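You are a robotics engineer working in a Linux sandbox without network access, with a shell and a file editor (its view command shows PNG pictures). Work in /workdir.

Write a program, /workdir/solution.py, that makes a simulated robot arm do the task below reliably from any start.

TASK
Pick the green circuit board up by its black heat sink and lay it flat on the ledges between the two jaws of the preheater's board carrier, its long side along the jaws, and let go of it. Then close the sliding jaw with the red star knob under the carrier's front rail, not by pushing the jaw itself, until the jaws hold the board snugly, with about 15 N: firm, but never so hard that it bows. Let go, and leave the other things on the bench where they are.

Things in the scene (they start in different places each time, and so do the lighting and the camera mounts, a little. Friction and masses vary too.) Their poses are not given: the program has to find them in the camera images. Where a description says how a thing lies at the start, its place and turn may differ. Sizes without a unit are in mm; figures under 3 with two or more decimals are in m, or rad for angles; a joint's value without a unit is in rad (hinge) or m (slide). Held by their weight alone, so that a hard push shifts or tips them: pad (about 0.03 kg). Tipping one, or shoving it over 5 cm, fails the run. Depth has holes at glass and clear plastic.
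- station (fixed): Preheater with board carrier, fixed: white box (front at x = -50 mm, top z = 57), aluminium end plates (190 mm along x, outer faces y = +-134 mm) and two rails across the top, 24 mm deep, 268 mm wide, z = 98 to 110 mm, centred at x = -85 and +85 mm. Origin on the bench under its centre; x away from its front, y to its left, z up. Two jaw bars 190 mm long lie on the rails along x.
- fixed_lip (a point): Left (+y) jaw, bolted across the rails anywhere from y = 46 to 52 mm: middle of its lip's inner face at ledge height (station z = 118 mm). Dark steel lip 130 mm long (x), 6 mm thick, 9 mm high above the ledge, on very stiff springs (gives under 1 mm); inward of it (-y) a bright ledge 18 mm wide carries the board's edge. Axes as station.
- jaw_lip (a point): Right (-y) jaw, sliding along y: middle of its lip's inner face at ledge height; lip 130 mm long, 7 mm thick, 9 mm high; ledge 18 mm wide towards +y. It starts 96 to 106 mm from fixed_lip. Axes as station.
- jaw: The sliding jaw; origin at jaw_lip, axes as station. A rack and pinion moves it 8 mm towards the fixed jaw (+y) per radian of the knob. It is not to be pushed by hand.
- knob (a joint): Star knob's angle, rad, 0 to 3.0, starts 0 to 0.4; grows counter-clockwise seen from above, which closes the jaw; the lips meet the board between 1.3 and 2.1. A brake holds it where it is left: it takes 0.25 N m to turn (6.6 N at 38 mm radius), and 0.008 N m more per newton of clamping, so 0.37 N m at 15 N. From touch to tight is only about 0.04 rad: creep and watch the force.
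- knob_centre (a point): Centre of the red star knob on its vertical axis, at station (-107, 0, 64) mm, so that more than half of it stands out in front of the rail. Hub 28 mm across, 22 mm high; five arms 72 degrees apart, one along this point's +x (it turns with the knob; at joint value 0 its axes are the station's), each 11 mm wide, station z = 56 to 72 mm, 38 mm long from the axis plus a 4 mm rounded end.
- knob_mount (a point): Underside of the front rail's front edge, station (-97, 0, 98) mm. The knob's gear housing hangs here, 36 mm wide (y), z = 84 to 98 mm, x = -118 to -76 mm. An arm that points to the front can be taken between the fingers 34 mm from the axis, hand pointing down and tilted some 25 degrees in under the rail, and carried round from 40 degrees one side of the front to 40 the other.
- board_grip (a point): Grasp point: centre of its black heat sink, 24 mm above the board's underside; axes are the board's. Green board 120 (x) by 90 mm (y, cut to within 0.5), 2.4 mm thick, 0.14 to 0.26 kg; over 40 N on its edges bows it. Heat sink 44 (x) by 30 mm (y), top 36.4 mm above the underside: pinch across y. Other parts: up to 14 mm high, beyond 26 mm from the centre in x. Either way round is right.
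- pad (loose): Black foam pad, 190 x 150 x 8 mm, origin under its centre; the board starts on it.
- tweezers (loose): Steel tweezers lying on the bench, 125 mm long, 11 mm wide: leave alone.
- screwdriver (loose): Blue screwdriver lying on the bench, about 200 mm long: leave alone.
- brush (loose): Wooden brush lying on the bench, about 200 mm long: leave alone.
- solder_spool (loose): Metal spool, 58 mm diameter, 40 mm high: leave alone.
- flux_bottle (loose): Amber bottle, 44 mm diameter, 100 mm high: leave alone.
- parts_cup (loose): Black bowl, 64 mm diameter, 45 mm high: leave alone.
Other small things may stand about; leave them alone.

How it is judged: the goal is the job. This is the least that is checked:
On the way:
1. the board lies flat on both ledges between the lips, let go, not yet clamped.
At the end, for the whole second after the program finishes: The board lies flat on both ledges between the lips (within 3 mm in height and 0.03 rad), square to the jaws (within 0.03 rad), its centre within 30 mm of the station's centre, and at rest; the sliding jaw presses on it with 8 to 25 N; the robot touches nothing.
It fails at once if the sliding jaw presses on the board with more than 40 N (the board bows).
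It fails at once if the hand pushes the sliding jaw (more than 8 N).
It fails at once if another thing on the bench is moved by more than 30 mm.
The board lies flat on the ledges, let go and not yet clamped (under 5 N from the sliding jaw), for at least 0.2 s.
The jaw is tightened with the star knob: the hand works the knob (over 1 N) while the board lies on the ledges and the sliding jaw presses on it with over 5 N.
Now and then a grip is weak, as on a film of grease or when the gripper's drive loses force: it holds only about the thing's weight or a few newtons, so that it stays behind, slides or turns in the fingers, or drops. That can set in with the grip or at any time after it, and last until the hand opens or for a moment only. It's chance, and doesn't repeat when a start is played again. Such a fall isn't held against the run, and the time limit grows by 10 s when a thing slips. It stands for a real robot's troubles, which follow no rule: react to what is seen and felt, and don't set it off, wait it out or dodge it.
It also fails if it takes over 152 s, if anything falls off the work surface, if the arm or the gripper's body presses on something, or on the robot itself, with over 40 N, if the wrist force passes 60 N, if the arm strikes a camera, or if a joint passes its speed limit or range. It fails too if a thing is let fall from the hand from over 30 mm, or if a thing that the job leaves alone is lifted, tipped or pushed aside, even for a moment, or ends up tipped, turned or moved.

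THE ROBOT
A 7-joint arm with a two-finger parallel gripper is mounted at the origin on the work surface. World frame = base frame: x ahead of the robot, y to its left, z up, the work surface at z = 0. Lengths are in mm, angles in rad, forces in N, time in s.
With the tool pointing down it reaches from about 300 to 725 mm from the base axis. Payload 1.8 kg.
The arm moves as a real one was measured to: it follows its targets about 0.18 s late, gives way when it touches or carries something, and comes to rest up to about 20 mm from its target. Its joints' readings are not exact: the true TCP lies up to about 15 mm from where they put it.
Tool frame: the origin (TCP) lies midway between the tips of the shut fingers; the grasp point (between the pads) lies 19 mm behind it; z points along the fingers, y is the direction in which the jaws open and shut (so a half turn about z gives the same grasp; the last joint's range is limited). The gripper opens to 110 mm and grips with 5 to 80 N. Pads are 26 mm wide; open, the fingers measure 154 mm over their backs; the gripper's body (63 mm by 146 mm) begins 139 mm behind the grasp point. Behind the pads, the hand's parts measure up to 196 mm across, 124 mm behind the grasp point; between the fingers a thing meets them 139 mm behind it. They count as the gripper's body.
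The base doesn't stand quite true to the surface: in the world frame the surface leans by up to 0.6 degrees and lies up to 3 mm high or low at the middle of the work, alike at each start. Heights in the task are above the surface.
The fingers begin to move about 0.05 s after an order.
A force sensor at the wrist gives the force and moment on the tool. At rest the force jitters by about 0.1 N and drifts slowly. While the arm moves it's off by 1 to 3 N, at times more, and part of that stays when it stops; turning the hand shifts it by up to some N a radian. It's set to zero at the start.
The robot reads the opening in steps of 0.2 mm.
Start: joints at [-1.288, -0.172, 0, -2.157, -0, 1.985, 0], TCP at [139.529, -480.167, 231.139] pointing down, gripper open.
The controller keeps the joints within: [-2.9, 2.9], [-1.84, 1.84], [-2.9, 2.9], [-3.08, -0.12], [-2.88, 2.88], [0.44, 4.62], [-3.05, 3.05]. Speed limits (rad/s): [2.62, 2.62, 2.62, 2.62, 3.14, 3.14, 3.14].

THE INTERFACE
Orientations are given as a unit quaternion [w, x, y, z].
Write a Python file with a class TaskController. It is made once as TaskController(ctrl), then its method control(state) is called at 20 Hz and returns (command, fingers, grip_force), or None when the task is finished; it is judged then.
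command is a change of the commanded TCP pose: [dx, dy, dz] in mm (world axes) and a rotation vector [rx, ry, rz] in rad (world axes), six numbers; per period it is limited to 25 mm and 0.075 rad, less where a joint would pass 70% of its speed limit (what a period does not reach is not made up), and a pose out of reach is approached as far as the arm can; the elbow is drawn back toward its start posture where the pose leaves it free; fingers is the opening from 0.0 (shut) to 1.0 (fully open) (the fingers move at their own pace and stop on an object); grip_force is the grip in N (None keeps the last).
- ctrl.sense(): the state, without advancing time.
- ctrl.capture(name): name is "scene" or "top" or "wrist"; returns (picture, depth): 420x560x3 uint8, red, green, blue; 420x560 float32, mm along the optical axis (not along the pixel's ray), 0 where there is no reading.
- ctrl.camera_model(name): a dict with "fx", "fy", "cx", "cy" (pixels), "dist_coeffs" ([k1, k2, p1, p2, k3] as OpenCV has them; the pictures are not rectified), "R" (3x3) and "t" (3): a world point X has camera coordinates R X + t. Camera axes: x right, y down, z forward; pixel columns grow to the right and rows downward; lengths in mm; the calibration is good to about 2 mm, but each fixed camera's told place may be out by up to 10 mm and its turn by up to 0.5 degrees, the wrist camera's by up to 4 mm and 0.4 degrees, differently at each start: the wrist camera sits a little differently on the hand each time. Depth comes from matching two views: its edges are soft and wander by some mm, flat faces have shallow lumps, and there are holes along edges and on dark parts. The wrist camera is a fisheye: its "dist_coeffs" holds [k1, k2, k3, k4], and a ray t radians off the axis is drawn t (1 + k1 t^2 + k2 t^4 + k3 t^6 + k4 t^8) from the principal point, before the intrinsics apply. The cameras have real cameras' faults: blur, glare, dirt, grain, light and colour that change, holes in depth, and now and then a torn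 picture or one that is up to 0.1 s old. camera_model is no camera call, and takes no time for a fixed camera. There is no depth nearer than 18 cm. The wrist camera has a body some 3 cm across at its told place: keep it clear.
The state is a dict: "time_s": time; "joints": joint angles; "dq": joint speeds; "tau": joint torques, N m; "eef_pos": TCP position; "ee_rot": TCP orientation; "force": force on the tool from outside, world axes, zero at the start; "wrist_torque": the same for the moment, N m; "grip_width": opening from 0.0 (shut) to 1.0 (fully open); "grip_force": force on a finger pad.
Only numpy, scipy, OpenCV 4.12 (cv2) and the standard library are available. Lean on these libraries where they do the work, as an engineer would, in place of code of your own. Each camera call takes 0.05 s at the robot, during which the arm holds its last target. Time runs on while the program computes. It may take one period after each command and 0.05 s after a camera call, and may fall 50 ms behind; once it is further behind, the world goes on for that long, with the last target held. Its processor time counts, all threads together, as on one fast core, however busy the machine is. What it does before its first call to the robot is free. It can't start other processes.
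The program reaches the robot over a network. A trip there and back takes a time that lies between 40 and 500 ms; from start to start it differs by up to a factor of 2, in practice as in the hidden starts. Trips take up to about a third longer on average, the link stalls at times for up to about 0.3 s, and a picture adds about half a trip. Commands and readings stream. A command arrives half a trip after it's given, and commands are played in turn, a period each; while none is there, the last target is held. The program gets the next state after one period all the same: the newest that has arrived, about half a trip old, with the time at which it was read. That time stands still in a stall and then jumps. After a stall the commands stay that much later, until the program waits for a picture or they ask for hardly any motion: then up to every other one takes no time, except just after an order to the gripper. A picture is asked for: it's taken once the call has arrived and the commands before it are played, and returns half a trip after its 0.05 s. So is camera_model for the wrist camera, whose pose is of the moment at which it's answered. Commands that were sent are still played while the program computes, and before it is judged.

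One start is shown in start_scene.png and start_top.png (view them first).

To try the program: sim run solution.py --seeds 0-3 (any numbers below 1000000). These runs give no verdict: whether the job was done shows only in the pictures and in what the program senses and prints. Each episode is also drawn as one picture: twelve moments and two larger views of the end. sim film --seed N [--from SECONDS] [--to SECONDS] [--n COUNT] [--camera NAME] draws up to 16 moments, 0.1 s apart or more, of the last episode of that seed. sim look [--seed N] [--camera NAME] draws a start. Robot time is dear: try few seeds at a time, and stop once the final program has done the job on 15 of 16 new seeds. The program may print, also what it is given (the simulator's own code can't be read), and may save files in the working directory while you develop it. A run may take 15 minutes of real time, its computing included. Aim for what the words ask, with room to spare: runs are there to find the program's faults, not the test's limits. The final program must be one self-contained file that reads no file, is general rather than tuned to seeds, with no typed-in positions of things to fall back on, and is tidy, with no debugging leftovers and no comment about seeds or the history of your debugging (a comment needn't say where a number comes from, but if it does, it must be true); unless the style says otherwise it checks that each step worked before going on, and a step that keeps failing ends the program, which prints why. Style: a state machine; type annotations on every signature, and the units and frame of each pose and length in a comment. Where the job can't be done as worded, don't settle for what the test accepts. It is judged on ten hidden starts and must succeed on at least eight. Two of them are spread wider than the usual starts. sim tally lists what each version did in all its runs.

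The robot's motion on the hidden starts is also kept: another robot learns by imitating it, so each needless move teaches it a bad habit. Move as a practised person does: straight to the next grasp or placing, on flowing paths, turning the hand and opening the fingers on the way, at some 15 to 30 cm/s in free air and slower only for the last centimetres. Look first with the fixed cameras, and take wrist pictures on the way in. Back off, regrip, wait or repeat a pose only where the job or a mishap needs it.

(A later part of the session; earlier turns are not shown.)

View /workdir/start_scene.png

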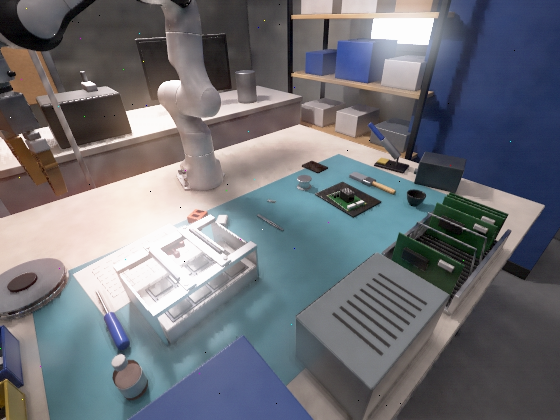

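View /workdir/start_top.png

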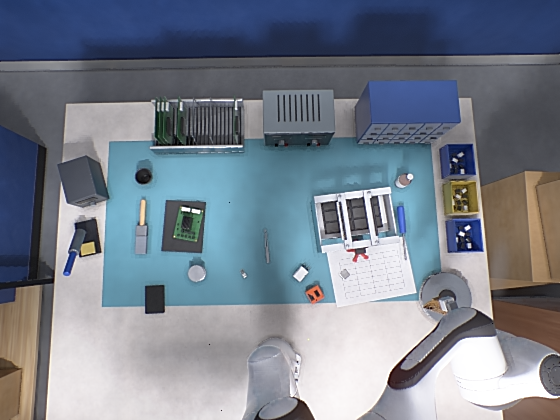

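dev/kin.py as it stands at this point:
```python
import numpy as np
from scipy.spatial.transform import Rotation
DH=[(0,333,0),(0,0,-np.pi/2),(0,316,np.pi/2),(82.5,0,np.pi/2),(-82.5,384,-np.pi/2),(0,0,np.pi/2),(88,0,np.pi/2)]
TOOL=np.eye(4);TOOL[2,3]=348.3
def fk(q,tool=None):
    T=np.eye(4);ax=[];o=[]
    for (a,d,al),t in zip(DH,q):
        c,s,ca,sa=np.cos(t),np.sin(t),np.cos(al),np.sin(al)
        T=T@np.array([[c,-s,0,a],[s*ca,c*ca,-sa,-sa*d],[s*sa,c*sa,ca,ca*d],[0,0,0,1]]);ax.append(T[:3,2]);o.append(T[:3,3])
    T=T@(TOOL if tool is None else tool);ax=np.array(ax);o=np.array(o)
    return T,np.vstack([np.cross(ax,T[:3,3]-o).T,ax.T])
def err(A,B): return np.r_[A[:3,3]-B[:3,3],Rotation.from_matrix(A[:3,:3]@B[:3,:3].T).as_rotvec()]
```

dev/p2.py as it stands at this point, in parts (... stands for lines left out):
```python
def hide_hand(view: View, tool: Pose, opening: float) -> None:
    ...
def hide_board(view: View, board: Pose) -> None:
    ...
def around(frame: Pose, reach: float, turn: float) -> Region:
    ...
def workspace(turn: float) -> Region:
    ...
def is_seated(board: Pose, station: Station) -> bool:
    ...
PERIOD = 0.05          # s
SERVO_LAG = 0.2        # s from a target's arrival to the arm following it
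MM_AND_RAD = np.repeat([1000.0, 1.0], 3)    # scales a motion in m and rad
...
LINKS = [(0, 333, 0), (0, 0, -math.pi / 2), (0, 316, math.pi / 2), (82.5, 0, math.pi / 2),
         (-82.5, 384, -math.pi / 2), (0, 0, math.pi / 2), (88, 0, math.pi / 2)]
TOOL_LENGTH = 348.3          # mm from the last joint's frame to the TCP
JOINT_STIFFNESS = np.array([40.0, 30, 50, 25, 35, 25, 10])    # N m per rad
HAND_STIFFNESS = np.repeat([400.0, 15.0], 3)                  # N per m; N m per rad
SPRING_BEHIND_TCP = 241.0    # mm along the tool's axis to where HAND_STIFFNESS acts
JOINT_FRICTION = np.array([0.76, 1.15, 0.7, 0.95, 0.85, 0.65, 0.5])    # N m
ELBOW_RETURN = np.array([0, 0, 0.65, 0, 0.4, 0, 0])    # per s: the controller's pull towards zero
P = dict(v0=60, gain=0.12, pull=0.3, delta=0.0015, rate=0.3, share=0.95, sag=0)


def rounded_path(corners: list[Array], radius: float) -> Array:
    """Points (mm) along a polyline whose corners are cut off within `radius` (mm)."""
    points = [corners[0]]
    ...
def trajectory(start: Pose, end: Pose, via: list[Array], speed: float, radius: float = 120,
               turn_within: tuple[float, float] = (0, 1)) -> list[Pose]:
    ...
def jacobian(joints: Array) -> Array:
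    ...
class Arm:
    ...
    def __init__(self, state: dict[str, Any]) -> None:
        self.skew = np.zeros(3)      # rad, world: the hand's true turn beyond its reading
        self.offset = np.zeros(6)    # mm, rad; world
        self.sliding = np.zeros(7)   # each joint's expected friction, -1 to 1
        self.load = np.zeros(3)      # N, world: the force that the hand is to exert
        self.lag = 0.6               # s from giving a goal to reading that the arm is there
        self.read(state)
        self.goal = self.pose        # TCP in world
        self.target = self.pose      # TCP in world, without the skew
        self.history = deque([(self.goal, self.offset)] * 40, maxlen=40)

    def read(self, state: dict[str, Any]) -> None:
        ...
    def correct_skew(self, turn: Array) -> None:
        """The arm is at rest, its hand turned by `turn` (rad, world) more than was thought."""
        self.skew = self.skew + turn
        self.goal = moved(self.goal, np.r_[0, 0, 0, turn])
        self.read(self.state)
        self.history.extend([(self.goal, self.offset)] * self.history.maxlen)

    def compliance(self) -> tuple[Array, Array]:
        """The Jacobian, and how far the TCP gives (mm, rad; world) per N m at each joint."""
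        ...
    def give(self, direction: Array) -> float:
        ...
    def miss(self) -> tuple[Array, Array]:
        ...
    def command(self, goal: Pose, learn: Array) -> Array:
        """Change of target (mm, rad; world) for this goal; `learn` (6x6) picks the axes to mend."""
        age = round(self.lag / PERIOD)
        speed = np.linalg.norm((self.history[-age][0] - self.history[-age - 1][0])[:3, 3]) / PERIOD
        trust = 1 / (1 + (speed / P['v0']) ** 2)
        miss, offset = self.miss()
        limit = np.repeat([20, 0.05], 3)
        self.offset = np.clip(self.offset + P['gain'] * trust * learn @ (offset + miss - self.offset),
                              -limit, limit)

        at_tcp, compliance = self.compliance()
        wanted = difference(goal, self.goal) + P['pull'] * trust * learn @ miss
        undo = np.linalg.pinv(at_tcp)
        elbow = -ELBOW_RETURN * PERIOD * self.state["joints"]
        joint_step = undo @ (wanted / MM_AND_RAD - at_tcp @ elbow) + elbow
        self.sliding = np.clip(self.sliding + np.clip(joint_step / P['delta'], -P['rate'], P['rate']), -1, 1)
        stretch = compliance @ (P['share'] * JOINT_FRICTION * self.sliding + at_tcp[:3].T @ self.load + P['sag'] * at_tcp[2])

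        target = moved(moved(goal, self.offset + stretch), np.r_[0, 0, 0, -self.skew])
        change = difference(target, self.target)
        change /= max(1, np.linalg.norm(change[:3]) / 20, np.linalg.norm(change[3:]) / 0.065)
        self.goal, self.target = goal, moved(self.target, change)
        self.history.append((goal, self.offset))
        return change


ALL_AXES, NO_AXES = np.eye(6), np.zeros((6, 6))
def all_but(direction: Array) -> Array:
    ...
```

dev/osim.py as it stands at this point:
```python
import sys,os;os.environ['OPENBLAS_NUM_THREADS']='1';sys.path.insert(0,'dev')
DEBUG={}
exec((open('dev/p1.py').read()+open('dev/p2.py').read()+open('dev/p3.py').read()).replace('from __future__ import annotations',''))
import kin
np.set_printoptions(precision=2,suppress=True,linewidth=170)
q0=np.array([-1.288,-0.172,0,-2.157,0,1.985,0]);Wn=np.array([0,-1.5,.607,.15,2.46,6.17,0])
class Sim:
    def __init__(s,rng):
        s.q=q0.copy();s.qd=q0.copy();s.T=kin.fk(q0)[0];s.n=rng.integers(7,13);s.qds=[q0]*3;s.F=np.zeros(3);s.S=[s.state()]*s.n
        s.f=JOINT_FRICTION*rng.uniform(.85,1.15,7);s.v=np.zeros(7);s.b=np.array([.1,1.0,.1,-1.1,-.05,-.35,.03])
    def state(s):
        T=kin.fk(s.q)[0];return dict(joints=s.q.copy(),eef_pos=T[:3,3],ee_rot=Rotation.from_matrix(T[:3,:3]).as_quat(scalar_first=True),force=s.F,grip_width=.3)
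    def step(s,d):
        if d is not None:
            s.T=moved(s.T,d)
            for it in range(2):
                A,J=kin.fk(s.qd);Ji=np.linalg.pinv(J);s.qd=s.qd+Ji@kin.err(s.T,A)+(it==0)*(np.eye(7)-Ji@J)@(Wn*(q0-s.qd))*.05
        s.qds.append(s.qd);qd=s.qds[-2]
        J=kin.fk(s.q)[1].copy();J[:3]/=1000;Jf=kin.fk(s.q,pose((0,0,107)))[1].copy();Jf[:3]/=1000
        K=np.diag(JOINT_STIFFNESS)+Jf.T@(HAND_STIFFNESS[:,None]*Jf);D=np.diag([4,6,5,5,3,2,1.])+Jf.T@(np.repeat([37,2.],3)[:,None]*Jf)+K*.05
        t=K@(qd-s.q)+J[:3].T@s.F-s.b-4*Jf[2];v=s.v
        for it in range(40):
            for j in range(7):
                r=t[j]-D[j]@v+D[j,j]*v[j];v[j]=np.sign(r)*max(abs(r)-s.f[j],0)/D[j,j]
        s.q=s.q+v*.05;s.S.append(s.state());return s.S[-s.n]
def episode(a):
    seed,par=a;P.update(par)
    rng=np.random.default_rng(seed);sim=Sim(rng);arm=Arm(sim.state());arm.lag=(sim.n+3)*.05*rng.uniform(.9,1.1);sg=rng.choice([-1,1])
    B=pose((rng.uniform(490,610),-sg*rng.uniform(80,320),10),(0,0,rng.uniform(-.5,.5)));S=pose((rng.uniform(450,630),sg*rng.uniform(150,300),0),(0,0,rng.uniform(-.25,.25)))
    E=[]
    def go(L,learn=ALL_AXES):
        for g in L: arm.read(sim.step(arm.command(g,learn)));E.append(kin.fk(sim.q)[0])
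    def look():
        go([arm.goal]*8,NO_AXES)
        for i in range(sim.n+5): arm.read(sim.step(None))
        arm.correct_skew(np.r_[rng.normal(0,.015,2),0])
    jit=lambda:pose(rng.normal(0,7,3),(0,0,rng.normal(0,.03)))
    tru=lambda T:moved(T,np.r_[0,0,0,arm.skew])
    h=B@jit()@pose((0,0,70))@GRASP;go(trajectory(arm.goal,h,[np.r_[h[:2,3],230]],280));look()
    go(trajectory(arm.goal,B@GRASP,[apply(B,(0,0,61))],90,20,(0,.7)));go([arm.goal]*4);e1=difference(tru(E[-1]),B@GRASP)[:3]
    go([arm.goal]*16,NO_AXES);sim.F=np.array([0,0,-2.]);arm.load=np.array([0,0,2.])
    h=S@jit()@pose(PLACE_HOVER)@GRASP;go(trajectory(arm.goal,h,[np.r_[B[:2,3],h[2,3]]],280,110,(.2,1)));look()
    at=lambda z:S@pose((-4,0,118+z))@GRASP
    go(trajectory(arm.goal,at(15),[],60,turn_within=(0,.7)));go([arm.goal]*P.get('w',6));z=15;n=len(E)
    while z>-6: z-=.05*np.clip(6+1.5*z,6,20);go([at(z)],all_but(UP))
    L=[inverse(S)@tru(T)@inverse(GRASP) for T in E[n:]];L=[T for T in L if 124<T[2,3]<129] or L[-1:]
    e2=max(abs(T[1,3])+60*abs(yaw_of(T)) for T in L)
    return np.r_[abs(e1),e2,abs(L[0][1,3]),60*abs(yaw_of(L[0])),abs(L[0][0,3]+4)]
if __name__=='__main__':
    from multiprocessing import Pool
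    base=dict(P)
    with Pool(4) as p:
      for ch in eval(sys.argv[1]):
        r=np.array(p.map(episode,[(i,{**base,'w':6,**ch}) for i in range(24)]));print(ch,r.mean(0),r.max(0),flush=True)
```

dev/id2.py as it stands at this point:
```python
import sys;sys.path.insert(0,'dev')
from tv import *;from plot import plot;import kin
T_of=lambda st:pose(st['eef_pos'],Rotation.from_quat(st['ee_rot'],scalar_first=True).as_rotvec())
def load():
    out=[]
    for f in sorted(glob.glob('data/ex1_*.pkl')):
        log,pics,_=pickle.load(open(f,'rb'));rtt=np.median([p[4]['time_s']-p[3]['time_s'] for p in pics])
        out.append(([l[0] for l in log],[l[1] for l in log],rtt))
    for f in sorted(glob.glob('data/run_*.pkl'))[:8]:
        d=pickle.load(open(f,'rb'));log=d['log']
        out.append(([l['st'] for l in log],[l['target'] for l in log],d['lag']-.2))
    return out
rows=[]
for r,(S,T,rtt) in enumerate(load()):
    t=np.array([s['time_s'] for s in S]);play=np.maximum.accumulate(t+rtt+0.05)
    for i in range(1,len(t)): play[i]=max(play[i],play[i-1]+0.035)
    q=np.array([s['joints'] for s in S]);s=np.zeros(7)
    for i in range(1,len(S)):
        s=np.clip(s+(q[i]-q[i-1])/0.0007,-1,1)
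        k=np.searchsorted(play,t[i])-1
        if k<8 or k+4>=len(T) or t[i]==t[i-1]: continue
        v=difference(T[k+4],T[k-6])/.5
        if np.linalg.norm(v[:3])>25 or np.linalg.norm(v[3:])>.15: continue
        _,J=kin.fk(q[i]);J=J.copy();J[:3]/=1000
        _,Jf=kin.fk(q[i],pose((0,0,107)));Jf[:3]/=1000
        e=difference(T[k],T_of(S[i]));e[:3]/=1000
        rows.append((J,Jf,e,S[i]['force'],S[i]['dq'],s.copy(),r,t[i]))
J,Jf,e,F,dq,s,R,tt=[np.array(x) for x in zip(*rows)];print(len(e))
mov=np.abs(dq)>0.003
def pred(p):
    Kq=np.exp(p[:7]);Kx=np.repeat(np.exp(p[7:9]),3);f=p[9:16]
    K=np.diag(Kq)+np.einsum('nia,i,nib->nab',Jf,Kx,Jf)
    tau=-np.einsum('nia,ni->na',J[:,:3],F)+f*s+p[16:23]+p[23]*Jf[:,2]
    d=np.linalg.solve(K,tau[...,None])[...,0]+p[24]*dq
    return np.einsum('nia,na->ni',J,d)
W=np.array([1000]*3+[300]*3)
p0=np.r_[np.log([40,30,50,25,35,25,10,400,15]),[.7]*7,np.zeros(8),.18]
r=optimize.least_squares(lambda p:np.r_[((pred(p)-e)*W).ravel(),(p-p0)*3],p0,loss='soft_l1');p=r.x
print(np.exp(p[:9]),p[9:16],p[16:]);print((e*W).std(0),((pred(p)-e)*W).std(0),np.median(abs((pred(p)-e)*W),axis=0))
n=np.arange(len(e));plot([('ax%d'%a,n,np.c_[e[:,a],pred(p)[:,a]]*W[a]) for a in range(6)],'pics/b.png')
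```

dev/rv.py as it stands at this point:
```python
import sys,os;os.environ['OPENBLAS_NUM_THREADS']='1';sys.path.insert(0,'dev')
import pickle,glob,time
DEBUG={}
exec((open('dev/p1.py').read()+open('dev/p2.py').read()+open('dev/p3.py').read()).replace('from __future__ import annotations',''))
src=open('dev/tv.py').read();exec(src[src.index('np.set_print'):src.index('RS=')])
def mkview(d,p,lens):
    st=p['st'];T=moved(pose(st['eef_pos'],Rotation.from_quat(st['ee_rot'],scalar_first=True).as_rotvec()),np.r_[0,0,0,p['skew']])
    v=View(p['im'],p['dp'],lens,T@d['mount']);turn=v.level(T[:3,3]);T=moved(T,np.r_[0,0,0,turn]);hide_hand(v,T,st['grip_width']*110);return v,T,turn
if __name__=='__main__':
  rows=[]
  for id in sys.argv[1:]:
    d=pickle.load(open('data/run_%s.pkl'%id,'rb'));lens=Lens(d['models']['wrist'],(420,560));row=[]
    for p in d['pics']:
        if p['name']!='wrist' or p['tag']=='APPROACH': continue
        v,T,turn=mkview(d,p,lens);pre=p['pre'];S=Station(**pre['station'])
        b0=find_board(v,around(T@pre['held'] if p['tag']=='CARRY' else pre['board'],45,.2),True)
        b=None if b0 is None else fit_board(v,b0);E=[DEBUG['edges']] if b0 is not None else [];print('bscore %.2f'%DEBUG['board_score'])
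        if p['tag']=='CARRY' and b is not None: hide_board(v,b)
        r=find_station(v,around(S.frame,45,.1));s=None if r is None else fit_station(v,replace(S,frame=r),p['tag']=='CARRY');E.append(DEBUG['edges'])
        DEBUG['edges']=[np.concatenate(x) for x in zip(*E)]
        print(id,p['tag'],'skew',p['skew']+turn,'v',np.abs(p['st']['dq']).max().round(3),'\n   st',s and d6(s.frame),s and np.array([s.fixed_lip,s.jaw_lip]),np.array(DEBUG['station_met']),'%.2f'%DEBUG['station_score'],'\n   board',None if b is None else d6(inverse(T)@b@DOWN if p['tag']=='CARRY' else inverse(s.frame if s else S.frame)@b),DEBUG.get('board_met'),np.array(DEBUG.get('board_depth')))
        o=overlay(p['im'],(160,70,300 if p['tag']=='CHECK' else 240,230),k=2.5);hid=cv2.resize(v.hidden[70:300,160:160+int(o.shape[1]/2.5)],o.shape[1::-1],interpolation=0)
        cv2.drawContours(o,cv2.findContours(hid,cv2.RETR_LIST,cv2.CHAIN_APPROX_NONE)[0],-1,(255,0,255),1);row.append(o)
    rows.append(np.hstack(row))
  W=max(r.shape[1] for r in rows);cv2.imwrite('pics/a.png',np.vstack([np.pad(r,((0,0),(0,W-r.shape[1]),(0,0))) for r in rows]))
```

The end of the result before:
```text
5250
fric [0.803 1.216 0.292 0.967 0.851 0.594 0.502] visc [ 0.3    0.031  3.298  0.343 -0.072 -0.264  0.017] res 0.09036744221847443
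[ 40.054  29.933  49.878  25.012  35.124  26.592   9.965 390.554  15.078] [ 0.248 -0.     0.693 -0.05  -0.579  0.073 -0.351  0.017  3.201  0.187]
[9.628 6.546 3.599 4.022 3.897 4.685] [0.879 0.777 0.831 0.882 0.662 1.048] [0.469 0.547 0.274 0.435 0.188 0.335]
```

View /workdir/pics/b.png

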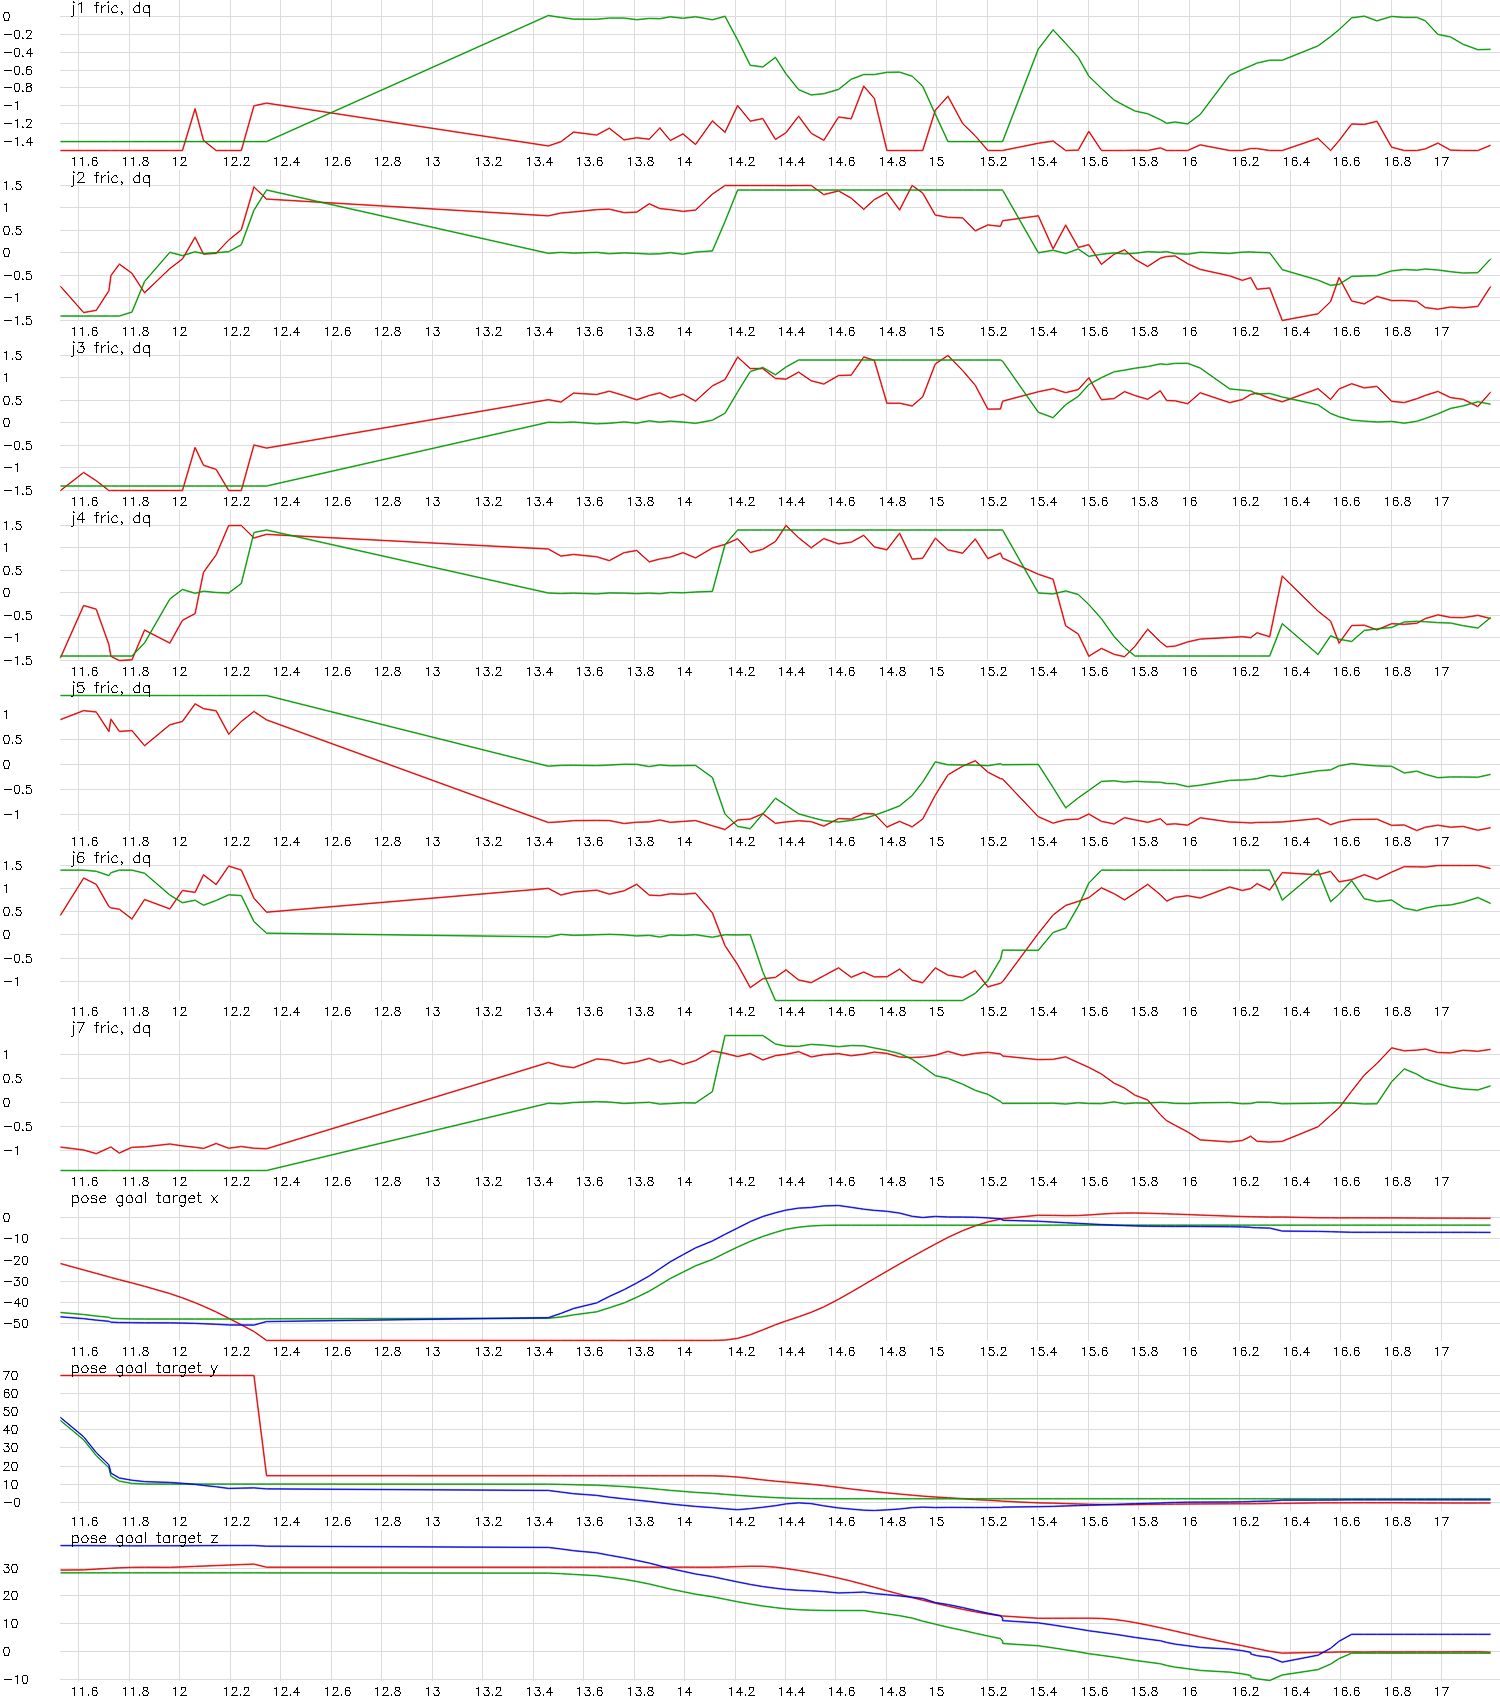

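```bash
cd /workdir; python3 - <<'E'
s=open('dev/p2.py').read()
s=s.replace("ELBOW_RETURN =","JOINT_SAG = np.array([0, 0.69, 0, -0.58, 0, -0.35, 0])    # N m of gravity left to the springs\nHAND_SAG = 3.2               # N of the hand's weight left to the springs\nELBOW_RETURN =")
s=s.replace("P['sag'] * at_tcp[2])","P['sag'] * (JOINT_SAG + HAND_SAG * at_tcp[2]))").replace("sag=0)","sag=1, stale=1, forget=0)")
s=s.replace('''        self.history.extend([(self.goal, self.offset)] * self.history.maxlen)
''','''        self.history.extend([(self.goal, self.offset)] * self.history.maxlen)
        self.running = 0
        self.offset = self.offset * (1 - P['forget'])
''').replace('''        self.read(state)
        self.goal = self.pose  ''','''        self.running = 0             # periods since the arm last stood for a picture
        self.read(state)
        self.goal = self.pose  ''')
s=s.replace('''        miss, offset = self.miss()
''','''        self.running += 1
        trust *= self.running > (age + 3) * P['stale']
        miss, offset = self.miss()
''')
open('dev/p2.py','w').write(s)
s=open('dev/osim.py').read()
s=s.replace("s.b=np.array([.1,1.0,.1,-1.1,-.05,-.35,.03])","s.b=JOINT_SAG+rng.normal(0,.12,7)*[1,1,1,1,.5,.5,.2]").replace("-s.b-4*Jf[2];v=s.v","-s.b-3.2*J[2];v=s.v;M=mass(s.q);t=t+M@v/.05;D=D+M/.05")
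s=s.replace("class Sim:",'''def mass(q):
    T=np.eye(4);ax=[];o=[];M=np.diag([.3,.3,.3,.3,.12,.12,.1])
    for i,((a,d,al),t) in enumerate(zip(kin.DH,q)):
        c,s,ca,sa=np.cos(t),np.sin(t),np.cos(al),np.sin(al)
        T=T@np.array([[c,-s,0,a/1e3],[s*ca,c*ca,-sa,-sa*d/1e3],[s*sa,c*sa,ca,ca*d/1e3],[0,0,0,1]]);ax.append(T[:3,2]);o.append(T[:3,3])
        if i>=2:
            Jv=np.cross(ax,T[:3,3]+(i==6)*.15*T[:3,2]-np.array(o));M[:i+1,:i+1]+=[0,0,3,3.5,1.5,1.7,2.2][i]*Jv@Jv.T
    return M
class Sim:''').replace("range(40)","range(12)").replace("+K*.05","+K*.025").replace("np.array([0,0,-2.]);","np.array([0,0,-rng.uniform(1.4,2.6)]);")
s=s.replace("go(trajectory(arm.goal,at(15),[],60,turn_within=(0,.7)));go([arm.goal]*P.get('w',6));z=15;n=len(E)","""go(trajectory(arm.goal,at(16),[],P.get('v',70),turn_within=(0,.7)));z=16;w=0
    def bad():
        T=inverse(S)@arm.pose@inverse(GRASP);return abs(T[1,3])+60*abs(yaw_of(T))>1.2 or abs(T[0,3]+4)>P.get('xt',99)
    while bad() and w<80: go([arm.goal]);w+=1
    n=len(E)""").replace("np.clip(6+1.5*z,6,20)","np.clip(min(12+z,6+6*(16-z)),12,22)").replace("abs(L[0][0,3]+4)]","abs(L[0][0,3]+4),w*.05]")
open('dev/osim.py','w').write(s)
E
time python3 dev/osim.py "[dict(sag=0,stale=0),dict(stale=0),{},dict(forget=1),dict(gain=.05),dict(gain=.05,forget=1),dict(gain=.02,forget=1),dict(gain=.05,forget=1,xt=4),dict(forget=1,xt=4),dict(gain=.05,forget=1,v0=25),dict(gain=.05,forget=1,pull=.1),dict(gain=.05,forget=1,pull=.6)]"
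```

```text
{'sag': 0, 'stale': 0} [1.64 0.86 2.31 1.14 0.89 0.13 1.72 0.41] [3.44 2.36 4.61 3.55 3.49 0.36 6.63 1.7 ]
{'stale': 0} [1.63 0.79 1.84 1.14 0.82 0.13 1.73 0.41] [3.19 2.75 3.22 3.37 3.32 0.39 6.64 1.65]
{} [0.58 0.47 2.37 1.11 0.72 0.12 0.44 0.34] [2.06 1.68 3.65 2.16 1.99 0.29 2.18 2.1 ]
{'forget': 1} [0.76 0.64 2.15 1.14 0.83 0.11 0.85 0.27] [2.4  2.34 3.62 1.98 1.86 0.34 2.47 0.85]
{'gain': 0.05} [0.63 0.55 2.3  1.11 0.74 0.11 0.55 0.27] [1.73 2.06 3.65 3.15 2.26 0.28 1.99 0.75]
{'gain': 0.05, 'forget': 1} [0.72 0.64 2.21 1.07 0.79 0.1  0.85 0.28] [2.12 2.41 3.62 1.83 1.45 0.26 2.59 0.9 ]
{'gain': 0.02, 'forget': 1} [0.72 0.65 2.22 0.98 0.69 0.1  0.92 0.28] [2.08 2.45 3.59 2.13 1.74 0.26 2.61 0.9 ]
{'gain': 0.05, 'forget': 1, 'xt': 4} [0.72 0.64 2.21 0.9  0.59 0.1  0.57 0.45] [2.12 2.41 3.62 1.83 1.1  0.26 2.21 0.9 ]
{'forget': 1, 'xt': 4} [0.76 0.64 2.15 0.92 0.51 0.13 0.61 0.45] [2.4  2.34 3.62 1.76 1.4  0.34 2.42 0.85]
{'gain': 0.05, 'forget': 1, 'v0': 25} [0.67 0.59 2.21 0.88 0.55 0.09 0.57 0.44] [1.91 2.41 3.44 2.11 1.03 0.26 1.89 0.8 ]
{'gain': 0.05, 'forget': 1, 'pull': 0.1} [0.65 0.59 2.23 0.76 0.55 0.11 0.65 0.43] [1.72 2.42 3.52 1.28 1.19 0.26 2.06 0.75]
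{'gain': 0.05, 'forget': 1, 'pull': 0.6} [0.8  0.71 2.03 1.15 0.69 0.13 0.59 0.47] [2.22 2.33 3.34 3.54 3.16 0.38 1.98 1.  ]

real	1m36.053s
user	5m49.038s
sys	0m0.358s
```

```bash
cd /workdir; cat > dev/cal.py <<'E'
import sys;sys.path.insert(0,'dev')
from rv import *;import kin
obs=[];tops=[]
files=sorted(glob.glob('data/run_*.pkl'))+['data/old/run_21859.pkl','data/old/run_19498.pkl']
if not os.path.exists('data/cal.pkl'):
  for r,f in enumerate(files):
    d=pickle.load(open(f,'rb'));lens=Lens(d['models']['wrist'],(420,560));ex='old' in f
    W=[p for p in d['pics'] if p['name']=='wrist'];tops.append((W[0]['pre']['station']['frame'],W[0]['pre']['board']))
    for i,p in enumerate(W):
        v,T,turn=mkview(d,p,lens);pre=p['pre'];S=Station(**pre['station'])
        if p['tag']=='APPROACH' and not ex:
            if i==0: b=fit_board(v,find_board(v,around(pre['board'],45,.3),True));obs.append((r,'b',p['st']['joints'],p['st']['tau'],inverse(v.camera)@facing(b,yaw_of(pre['board']))))
            continue
        if p['tag']=='CARRY': hide_board(v,fit_board(v,find_board(v,around(T@pre['held'],45,.3),True)))
        s=fit_station(v,replace(S,frame=find_station(v,around(S.frame,45,.1))),p['tag'] in('CARRY','APPROACH'))
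        if s: obs.append((r,p['tag'],p['st']['joints'],p['st']['tau'],inverse(v.camera)@s.frame))
  pickle.dump((obs,tops,d['mount']),open('data/cal.pkl','wb'))
obs,tops,mount=pickle.load(open('data/cal.pkl','rb'));N=len(tops)
def res(p,sag,use=1):
    dq,c,pl=p[:7]*use,p[7:14]*sag,p[14:17];R=p[17:].reshape(N,12);out=[]
    plane=pose((500,0,pl[2]),(pl[0],pl[1],0))@pose((-500,0,0))
    for r,k,q,tau,X in obs:
        C=kin.fk(q+dq-c*tau)[0]@mount@pose(R[r,:3],R[r,3:6]);i=k=='b';x=R[r,9:] if i else R[r,6:9];T0=tops[r][int(i)]
        O=plane@pose((T0[0,3]+x[0],T0[1,3]+x[1],8 if i else 0),(0,0,yaw_of(T0)+x[2]));up=pose((0,0,0 if i else 110))
        out.append(difference(C@X@up,O@up)/([1,1,1.5,.012,.012,.005] if i else [.6,.6,1,.004,.004,.003]))
    return np.array(out),np.r_[p[:7]/.03,p[7:14]/.001,pl/[.007,.007,2],(R/[2,2,2,.004,.004,.004,7,7,.025,7,7,.03]).ravel()]
for use,sag in((0,0),(1,0),(1,1)):
    f=lambda p:np.concatenate([a.ravel() for a in res(p,sag,use)])
    r=optimize.least_squares(f,np.zeros(17+12*N),x_scale=np.r_[[.01]*7,[.0005]*7,.01,.01,2,np.tile([2,2,2,.004,.004,.004,7,7,.02,7,7,.02],N)],loss='soft_l1',max_nfev=12)
    np.set_printoptions(precision=4);print(use,sag,'cost',r.cost,'\n dq',r.x[:7],'c',r.x[7:14]*1e3,'plane',r.x[14:17],'\n rms',res(r.x,sag,use)[0].std(0),'\n run mean/std',r.x[17:].reshape(N,12).mean(0),r.x[17:].reshape(N,12).std(0))
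    try: print(' sd',np.sqrt(np.diag(np.linalg.inv(r.jac.T@r.jac)))[:7])
    except: pass
E
time python3 dev/cal.py
```

```text
0 0 cost 612.3919244547027 
 dq [0. 0. 0. 0. 0. 0. 0.] c [0. 0. 0. 0. 0. 0. 0.] plane [-0.0147 -0.012   3.6253] 
 rms [4.4064 5.1714 2.1701 2.4759 2.0545 4.1205] 
 run mean/std [-0.3246  0.5983  0.4617 -0.001  -0.0013  0.0002  2.6103 -6.7784  0.0073  2.7438 -2.7341  0.0012] [0.5034 0.8387 0.6203 0.002  0.0011 0.0007 6.4826 6.8509 0.0119 2.0932 2.1947 0.0056]
 sd [0.03 0.03 0.03 0.03 0.03 0.03 0.03]
1 0 cost 192.88929701085704 
 dq [ 0.0048  0.0081  0.0043  0.0015  0.0236 -0.0072  0.0012] c [-0.  0.  0. -0.  0. -0.  0.] plane [-0.0106 -0.0028 -0.5423] 
 rms [1.7609 1.9651 1.1857 0.7025 0.8189 3.8916] 
 run mean/std [ 0.0203  0.1819  0.002  -0.0002 -0.0001 -0.     -1.4711 -1.153   0.0011  2.5201  0.2863  0.0005] [0.6278 0.9168 0.8614 0.001  0.0006 0.0006 5.261  7.9777 0.0128 1.7349 2.3631 0.0054]
 sd [0.0048 0.0034 0.0033 0.0035 0.0014 0.002  0.0037]
1 1 cost 139.67048658080986 
 dq [ 0.0063  0.0073  0.0022 -0.0041  0.0256 -0.008  -0.0016] c [ 0.0395  0.0214 -0.1075 -0.1838  0.0218  0.1633 -0.0361] plane [-0.0094 -0.0015 -1.1228] 
 rms [1.2712 1.2919 0.8363 0.5232 0.6695 2.7204] 
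 run mean/std [ 0.118   0.1517 -0.0393  0.0002  0.0001 -0.     -2.3031 -1.1654  0.0009  6.0857  0.6819  0.0035] [0.8674 1.4251 1.5668 0.0017 0.0012 0.0008 4.9241 8.6762 0.0117 5.7533 6.986  0.0208]
 sd [0.0048 0.005  0.0031 0.0053 0.0014 0.003  0.0036]

real	1m57.132s
user	1m56.303s
sys	0m0.725s
```

```bash
cd /workdir; python3 - <<'E'
s=open('dev/cal.py').read()
s=s.replace("((0,0),(1,0),(1,1))","((1,0),(1,1))").replace(",loss='soft_l1',max_nfev=12",",max_nfev=8,method='trf'").replace("np.zeros(17+12*N),x_scale","np.zeros(17+12*N)+1e-3*np.r_[[1]*7,[.01]*7,[1]*(3+12*N)],x_scale").replace("max_nfev=8","max_nfev=25")
s+='''    E=res(r.x,sag,use)[0];K=np.array([o[1] for o in obs])
    for k in set(K): print(k.ljust(10),E[K==k].mean(0).round(1),E[K==k].std(0).round(1))
    bad=np.abs(E).max(1)>4
    for o,e in zip([o for o,b in zip(obs,bad) if b],E[bad]): print(o[:2],e)
'''
open('dev/cal.py','w').write(s)
E
time python3 dev/cal.py
```

```text
1 0 cost 100.83035211367257 
 dq [ 0.0089  0.0106 -0.0013  0.0025  0.0271 -0.0082 -0.0034] c [-0.  0. -0.  0. -0. -0.  0.] plane [-0.0085 -0.0016 -1.2634] 
 rms [0.4747 0.6096 0.6937 0.4767 0.5819 0.4234] 
 run mean/std [ 0.2688  0.1527 -0.2587  0.0012  0.0001 -0.0001 -1.6048 -1.1882  0.0018  4.8882  0.0841  0.0121] [1.3663 1.5663 1.9277 0.002  0.002  0.0023 5.2841 8.5956 0.013  4.0376 6.0078 0.0471]
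 sd [0.0035 0.0026 0.0024 0.0026 0.0011 0.0017 0.003 ]
b          [ 0.1  0.   1.  -0.4  0.5  0.1] [0.1 0.1 0.7 0.4 0.4 0.3]
APPROACH   [-0.   0.  -0.  -0.   0.1  0. ] [0.4 0.6 0.3 0.3 0.2 0.2]
GO_TO_KNOB [-0.  -0.   0.2  0.5 -0.7 -0.2] [0.5 0.5 0.5 0.2 0.3 0.5]
CHECK      [ 0.1 -0.  -0.2 -0.1 -0.2  0.1] [0.5 0.6 0.6 0.3 0.4 0.4]
CARRY      [-0.1  0.  -0.5 -0.5  0.5  0.1] [0.7 0.9 0.5 0.4 0.7 0.6]
1 1 cost 96.64169442597638 
 dq [ 0.0085  0.0105 -0.0008 -0.0013  0.0271 -0.0096 -0.0038] c [-0.0863  0.0275  0.0803 -0.3104 -0.0114  0.3596 -0.1266] plane [-0.0085 -0.0023 -0.5748] 
 rms [0.5114 0.5538 0.6206 0.4684 0.5678 0.4319] 
 run mean/std [ 0.2685  0.0596  0.135   0.0011  0.0001 -0.0001 -0.5391 -1.0731  0.0022  5.5279  0.0219  0.0122] [1.3856 1.5391 1.932  0.002  0.002  0.0021 5.2827 8.3273 0.013  4.2492 6.0269 0.0472]
 sd [0.0035 0.004  0.0025 0.0043 0.0011 0.0026 0.003 ]
b          [ 0.1  0.   0.8 -0.4  0.6  0.1] [0.1 0.1 0.7 0.4 0.4 0.3]
APPROACH   [-0.   0.  -0.  -0.   0.1  0. ] [0.5 0.5 0.4 0.3 0.3 0.3]
GO_TO_KNOB [-0.1  0.   0.1  0.5 -0.6 -0.3] [0.5 0.4 0.5 0.2 0.3 0.4]
CHECK      [ 0.  -0.1 -0.2 -0.1 -0.2  0.1] [0.5 0.6 0.7 0.3 0.4 0.4]
CARRY      [ 0.1  0.1 -0.2 -0.5  0.4  0.1] [0.8 0.8 0.5 0.5 0.7 0.6]

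real	0m54.116s
user	0m53.807s
sys	0m0.217s
```

```bash
cd /workdir; cat > dev/flat.py <<'E'
import sys;sys.path.insert(0,'dev')
from rv import *
for f in sorted(glob.glob('data/run_*.pkl')):
    d=pickle.load(open(f,'rb'));lens=Lens(d['models']['wrist'],(420,560))
    for p in d['pics']:
        if p['tag'] not in('GO_TO_KNOB','CHECK'): continue
        v,T,turn=mkview(d,p,lens);pre=p['pre'];S=Station(**pre['station'])
        b=find_board(v,around(pre['board'],45,.2),True);s=fit_station(v,replace(S,frame=find_station(v,around(S.frame,45,.1))),False)
        print(f[-9:-4],p['tag'].ljust(10),d6(inverse(s.frame)@b),'%.1f'%(b[2,3]-v.bench[2]),'%.3f'%tilt_of(b),'%.2f'%DEBUG['board_score'])
E
python3 dev/flat.py
```

```text
17719 GO_TO_KNOB [ -7.818  -2.502 120.086  -0.003   0.004  -0.011] 116.3 0.002 0.24
17719 CHECK      [ -6.561   1.481 120.136  -0.005   0.002  -0.006] 116.3 0.004 0.21
17913 GO_TO_KNOB [ -7.213   2.125 119.333  -0.005   0.006  -0.008] 117.0 0.007 0.29
17913 CHECK      [ -9.273   5.422 120.448  -0.006  -0.002   0.003] 116.8 0.006 0.30
19063 GO_TO_KNOB [ -6.698   5.262 120.099   0.007   0.005   0.   ] 116.6 0.005 0.28
19063 GO_TO_KNOB [ -5.073  -3.812 119.953  -0.001   0.006  -0.009] 116.5 0.001 0.28
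19063 CHECK      [ -8.263   4.913 120.308  -0.006   0.001  -0.006] 116.6 0.005 0.30
19063 CHECK      [ -5.95    4.105 120.331  -0.006  -0.001  -0.006] 116.6 0.007 0.29
19063 CHECK      [ -8.932   4.422 120.407  -0.005   0.     -0.006] 116.5 0.005 0.29
19480 GO_TO_KNOB [ -3.9    -0.402 119.155  -0.001   0.008  -0.   ] 117.2 0.003 0.29
19480 CHECK      [ -4.272   7.261 118.737  -0.001   0.001   0.001] 116.9 0.002 0.29
19498 GO_TO_KNOB [ -7.649   0.959 119.045  -0.002   0.005  -0.007] 117.3 0.002 0.29
19498 CHECK      [ -8.622   6.566 120.192  -0.001  -0.002  -0.005] 117.4 0.004 0.29
19832 GO_TO_KNOB [ -6.336  -5.294 118.345  -0.003   0.008  -0.001] 117.9 0.004 0.27
19832 CHECK      [ -7.473   1.386 118.802  -0.002   0.      0.01 ] 117.9 0.001 0.26
20429 GO_TO_KNOB [ -5.947   0.277 118.033  -0.002   0.002  -0.006] 117.6 0.001 0.27
20429 CHECK      [ -4.998   4.447 118.717  -0.004   0.     -0.   ] 117.6 0.004 0.30
20429 CHECK      [ -5.702   3.148 118.683  -0.004  -0.     -0.002] 117.7 0.004 0.30
20429 CHECK      [ -5.755   3.173 118.638  -0.006   0.     -0.002] 117.7 0.005 0.30
21859 GO_TO_KNOB [ -6.541  -2.092 117.967  -0.002   0.004  -0.009] 117.7 0.002 0.29
21859 CHECK      [ -7.89    4.079 118.304   0.      0.003  -0.004] 117.7 0.001 0.30
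```

```bash
cd /workdir; cat > dev/lg.py <<'E'
import sys;sys.path.insert(0,'dev')
from rv import *
d=pickle.load(open('data/run_%s.pkl'%sys.argv[1],'rb'));t0,t1=map(float,sys.argv[2:4])
S=[p['pre']['station']['frame'] for p in d['pics'] if p['st']['time_s']<t1+3][-1]
for l in d['log']:
    st=l['st']
    if t0<st['time_s']<t1: print('%.2f'%st['time_s'],l['tag'][:6],d6(inverse(S)@l['pose']@DOWN).round(2),apply(inverse(S),l['goal'][:3,3]).round(1),st['force'].round(1),'%.1f %.1f %.0f'%(st['grip_width']*110,st['grip_force'],l['opening']))
E
python3 dev/lg.py 19063 16.2 19.3
```

```text
16.21 SEAT [  1.73  -3.   135.05  -0.    -0.01  -0.  ] [ -2.6  -0.6 125. ] [ 0.  -0.6 -2.2] 27.6 60.0 0
16.24 SEAT [  1.63  -2.98 134.43  -0.    -0.01  -0.  ] [ -2.6  -0.6 124.4] [ 0.2 -0.6 -2.5] 27.6 60.0 0
16.24 SEAT [  1.63  -2.98 134.43  -0.    -0.01  -0.  ] [ -2.6  -0.6 123.8] [ 0.2 -0.6 -2.5] 27.6 60.0 0
16.27 SEAT [  1.57  -2.96 133.98  -0.    -0.01  -0.  ] [ -2.6  -0.6 123.2] [ 0.2 -0.6 -2.1] 27.6 60.0 0
16.32 SEAT [  1.43  -2.88 133.04  -0.    -0.01   0.  ] [ -2.6  -0.6 122.6] [ 0.  -0.6 -2.2] 27.6 60.0 0
16.37 RELEAS [  1.45  -2.8  132.38  -0.    -0.01   0.  ] [ -2.6  -0.6 124.5] [-0.2 -0.4  1.8] 27.6 60.0 0
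16.51 RELEAS [  1.08  -2.54 132.67  -0.    -0.01   0.  ] [ -2.6  -0.6 126.5] [ 0.4 -0.5  0.3] 27.6 60.0 0
16.56 RELEAS [  1.08  -2.53 132.69  -0.01  -0.01   0.  ] [ -2.6  -0.6 128.5] [ 0.4 -0.8  0.3] 27.6 60.0 64
16.59 RELEAS [  1.03  -2.53 132.79  -0.01  -0.01   0.  ] [ -2.6  -0.6 130.4] [ 0.4 -0.6 -0.3] 27.6 60.0 64
16.64 RELEAS [  1.04  -2.51 132.81  -0.01  -0.01   0.  ] [ -2.6  -0.6 132.4] [ 0.4 -0.5  0.8] 27.6 60.0 64
16.69 RELEAS [  1.06  -2.5  132.77  -0.01  -0.01   0.  ] [ -2.6  -0.6 132.4] [ 0.3 -0.5  1.2] 27.6 60.0 64
16.74 RELEAS [  1.03  -2.51 132.83  -0.01  -0.01   0.  ] [ -2.6  -0.6 132.4] [ 0.4 -0.5  1.2] 27.6 60.0 64
16.80 RELEAS [  1.02  -2.49 132.82  -0.01  -0.01   0.  ] [ -2.6  -0.6 132.4] [ 0.1 -0.8  1.7] 27.6 60.0 64
16.85 RELEAS [  1.    -2.53 132.82  -0.01  -0.01  -0.  ] [ -2.6  -0.6 132.4] [ 0.2 -0.9  1.9] 27.6 60.0 64
16.90 RELEAS [  0.96  -2.57 132.83  -0.01  -0.01  -0.  ] [ -2.6  -0.6 132.4] [ 0.1 -0.9  2.3] 27.6 60.0 64
16.93 RELEAS [  0.94  -2.58 132.84  -0.01  -0.01  -0.  ] [ -2.6  -0.6 132.4] [ 0.3 -0.9  2.6] 27.6 60.0 64
16.98 RELEAS [  0.93  -2.61 132.82  -0.01  -0.01  -0.  ] [ -2.6  -0.6 132.4] [ 0.4 -0.8  2.9] 27.6 60.0 64
17.03 RELEAS [  0.92  -2.62 132.84  -0.01  -0.02  -0.  ] [ -2.6  -0.6 132.4] [ 0.2 -0.9  3.2] 27.6 60.0 64
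17.08 RELEAS [  0.91  -2.63 132.86  -0.01  -0.02  -0.  ] [ -2.6  -0.6 132.4] [ 0.2 -1.   3.5] 27.6 60.0 64
17.14 RELEAS [  0.9   -2.63 132.85  -0.01  -0.02  -0.  ] [ -2.6  -0.6 132.4] [ 0.4 -1.1  3.7] 27.6 60.0 64
17.19 RELEAS [  0.89  -2.61 132.73  -0.01  -0.02  -0.  ] [ -2.6  -0.6 132.4] [ 0.8 -1.1  3.6] 27.6 60.0 64
17.24 RELEAS [  0.86  -2.57 132.63  -0.01  -0.02  -0.  ] [ -2.6  -0.6 132.4] [ 0.8 -1.2  3.3] 27.6 60.0 64
17.28 GO_TO_ [  0.62  -2.4  132.33  -0.01  -0.02  -0.  ] [ -2.6  -0.6 132.6] [ 0.2 -0.6  0.6] 34.3 0.0 64
17.33 GO_TO_ [  0.09  -1.93 131.64  -0.01  -0.02  -0.  ] [ -2.6  -0.6 133.6] [-0.  -0.4  0.2] 50.0 0.0 64
17.38 GO_TO_ [ -0.06  -1.49 131.35  -0.01  -0.01  -0.  ] [ -2.6  -0.6 135.8] [-0.1 -0.2 -0.2] 59.2 0.0 64
17.43 GO_TO_ [ -0.13  -1.06 131.36  -0.01  -0.01  -0.  ] [ -2.9  -0.5 139.4] [-0.  -0.3  0.1] 62.2 0.0 64
17.48 GO_TO_ [ -0.26  -0.67 131.34  -0.01  -0.01  -0.  ] [ -3.5  -0.4 144.6] [-0.1 -0.5 -0.1] 63.5 0.0 64
17.53 GO_TO_ [ -0.37  -0.37 131.28  -0.01  -0.01  -0.  ] [ -5.    0.  151.2] [-0.  -0.3 -0.2] 63.7 0.0 64
17.58 GO_TO_ [ -0.45  -0.21 131.24  -0.    -0.01  -0.  ] [ -8.    0.8 158.9] [-0.  -0.3 -0. ] 64.0 0.0 64
17.66 GO_TO_ [ -0.52  -0.13 131.19  -0.    -0.01  -0.  ] [-13.2   2.2 166.6] [-0.1 -0.4 -0.1] 64.0 0.0 64
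17.71 GO_TO_ [ -0.53  -0.14 131.18  -0.    -0.01  -0.  ] [-20.9   4.3 173. ] [-0.  -0.4 -0.3] 64.0 0.0 0
17.76 GO_TO_ [ -0.58  -0.22 131.16  -0.    -0.01  -0.  ] [-30.1   6.8 177.2] [-0.  -0.5 -0.4] 64.0 0.0 0
17.81 GO_TO_ [ -0.6   -0.29 131.17  -0.    -0.01  -0.  ] [-40.    9.4 179.4] [-0.2 -0.4 -0.3] 64.0 0.0 0
17.86 GO_TO_ [ -0.63  -0.36 131.15  -0.    -0.01  -0.  ] [-50.1  12.1 180. ] [-0.1 -0.6 -0.4] 64.0 0.0 0
17.91 GO_TO_ [ -0.65  -0.39 131.13  -0.    -0.01  -0.  ] [-60.2  14.9 180.1] [-0.  -0.5 -0.1] 64.0 0.0 0
17.96 GO_TO_ [ -0.67  -0.41 131.13  -0.    -0.01  -0.  ] [-70.3  17.6 180.1] [-0.2 -0.5 -0.4] 64.0 0.0 0
18.01 GO_TO_ [ -0.67  -0.44 131.12  -0.    -0.01  -0.  ] [-80.4  20.3 180.1] [-0.  -0.4 -0.1] 64.0 0.0 0
18.06 GO_TO_ [ -0.82  -0.39 131.09  -0.    -0.01  -0.  ] [-90.6  23.  180.1] [ 0.2 -0.4  0. ] 64.0 0.0 0
18.10 GO_TO_ [ -1.28  -0.2  131.05  -0.    -0.01  -0.  ] [-100.7   25.8  179.9] [ 0.2 -0.2 -0.2] 64.0 0.0 0
18.15 GO_TO_ [ -2.12   0.11 131.14  -0.    -0.01  -0.  ] [-110.7   28.5  178.6] [-0.4 -0.6 -0.1] 64.0 0.0 0
18.20 GO_TO_ [ -2.85   0.38 131.71  -0.    -0.01  -0.  ] [-120.3   31.1  175.5] [-0.2 -0.6  0. ] 64.0 0.0 0
18.25 GO_TO_ [ -3.44   0.62 133.    -0.    -0.    -0.  ] [-129.    33.4  170.1] [-0.1 -0.3 -1. ] 64.0 0.0 0
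18.29 GO_TO_ [ -3.9    0.77 134.85  -0.    -0.    -0.  ] [-135.8   35.2  162.4] [-0.5 -0.3 -1.2] 64.0 0.0 0
18.34 GO_TO_ [ -4.58   0.94 138.18  -0.    -0.    -0.  ] [-140.4   36.5  153.1] [-0.2 -0.  -0.6] 64.0 0.0 0
18.39 GO_TO_ [ -5.68   1.19 142.8   -0.     0.    -0.  ] [-142.8   37.1  143.2] [ 0.7 -0.2 -0.1] 64.0 0.0 0
18.43 GO_TO_ [ -6.82   1.41 146.59  -0.     0.    -0.  ] [-143.7   37.4  133.8] [ 0.6 -0.6 -1. ] 59.2 0.0 0
18.45 GO_TO_ [ -7.82   1.61 149.85  -0.     0.    -0.  ] [-143.8   37.4  125.5] [ 0.7 -1.  -1. ] 52.5 0.0 0
18.50 GO_TO_ [ -9.83   1.93 157.22  -0.    -0.    -0.  ] [-143.8   37.4  118.7] [ 2.5 -3.2 -2.7] 35.1 1.5 0
18.55 GO_TO_ [-12.37   1.67 164.75  -0.    -0.01  -0.01] [-143.8   37.4  113.5] [ 3.3 -0.5 -0.7] 15.7 0.0 0
18.63 GO_TO_ [-22.55   3.09 175.45  -0.    -0.01  -0.02] [-143.8   37.4  109.9] [ 0.6 -0.5  0.4] 2.7 0.0 0
18.68 GO_TO_ [-30.61   4.22 180.2   -0.    -0.02  -0.03] [-143.8   37.4  107.7] [ 0.8 -0.3  0.6] 1.0 0.0 0
18.73 GO_TO_ [-39.09   5.28 183.57  -0.    -0.03  -0.05] [-143.8   37.4  106.7] [ 1.  -0.9  1.3] 0.5 0.0 0
18.76 GO_TO_ [-43.47   5.88 184.75  -0.    -0.04  -0.05] [-143.8   37.4  106.4] [ 1.1 -1.1  0.9] 0.5 0.0 0
18.80 GO_TO_ [-50.98   7.35 186.    -0.    -0.05  -0.07] [-143.8   37.4  106.4] [1.  0.  0.9] 0.5 0.0 0
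18.85 GO_TO_ [-60.41   9.93 186.55   0.    -0.07  -0.09] [-143.8   37.4  106.4] [ 0.5 -0.1  0.5] 0.5 0.0 0
18.90 GO_TO_ [-70.31  12.98 186.32   0.01  -0.08  -0.11] [-143.8   37.4  106.4] [-0.7 -0.1  0.2] 0.5 0.0 0
18.98 GO_TO_ [-87.3   18.12 184.52   0.02  -0.11  -0.15] [-143.8   37.4  106.4] [0.5 0.2 0.2] 0.5 0.0 0
19.03 GO_TO_ [-97.35  21.16 182.29   0.02  -0.13  -0.17] [-143.8   37.4  106.4] [-0.3  0.5  0.6] 0.5 0.0 0
19.08 GO_TO_ [-106.93   24.18  178.74    0.03   -0.15   -0.19] [-143.8   37.4  106.4] [-0.6 -0.3  1. ] 0.5 0.0 0
19.12 GO_TO_ [-114.3    26.61  174.52    0.03   -0.16   -0.21] [-143.8   37.4  106.4] [-0.6 -0.2  0.4] 0.5 0.0 0
19.18 GO_TO_ [-122.09   29.4   167.79    0.04   -0.18   -0.24] [-143.8   37.4  106.4] [-1.1  0.2  0.3] 0.5 0.0 0
19.23 APPROA [-149.15   37.72  105.54    0.05   -0.3    -0.39] [-143.8   37.4  106.7] [-0.6 -0.5  0.6] 0.5 0.0 64
```

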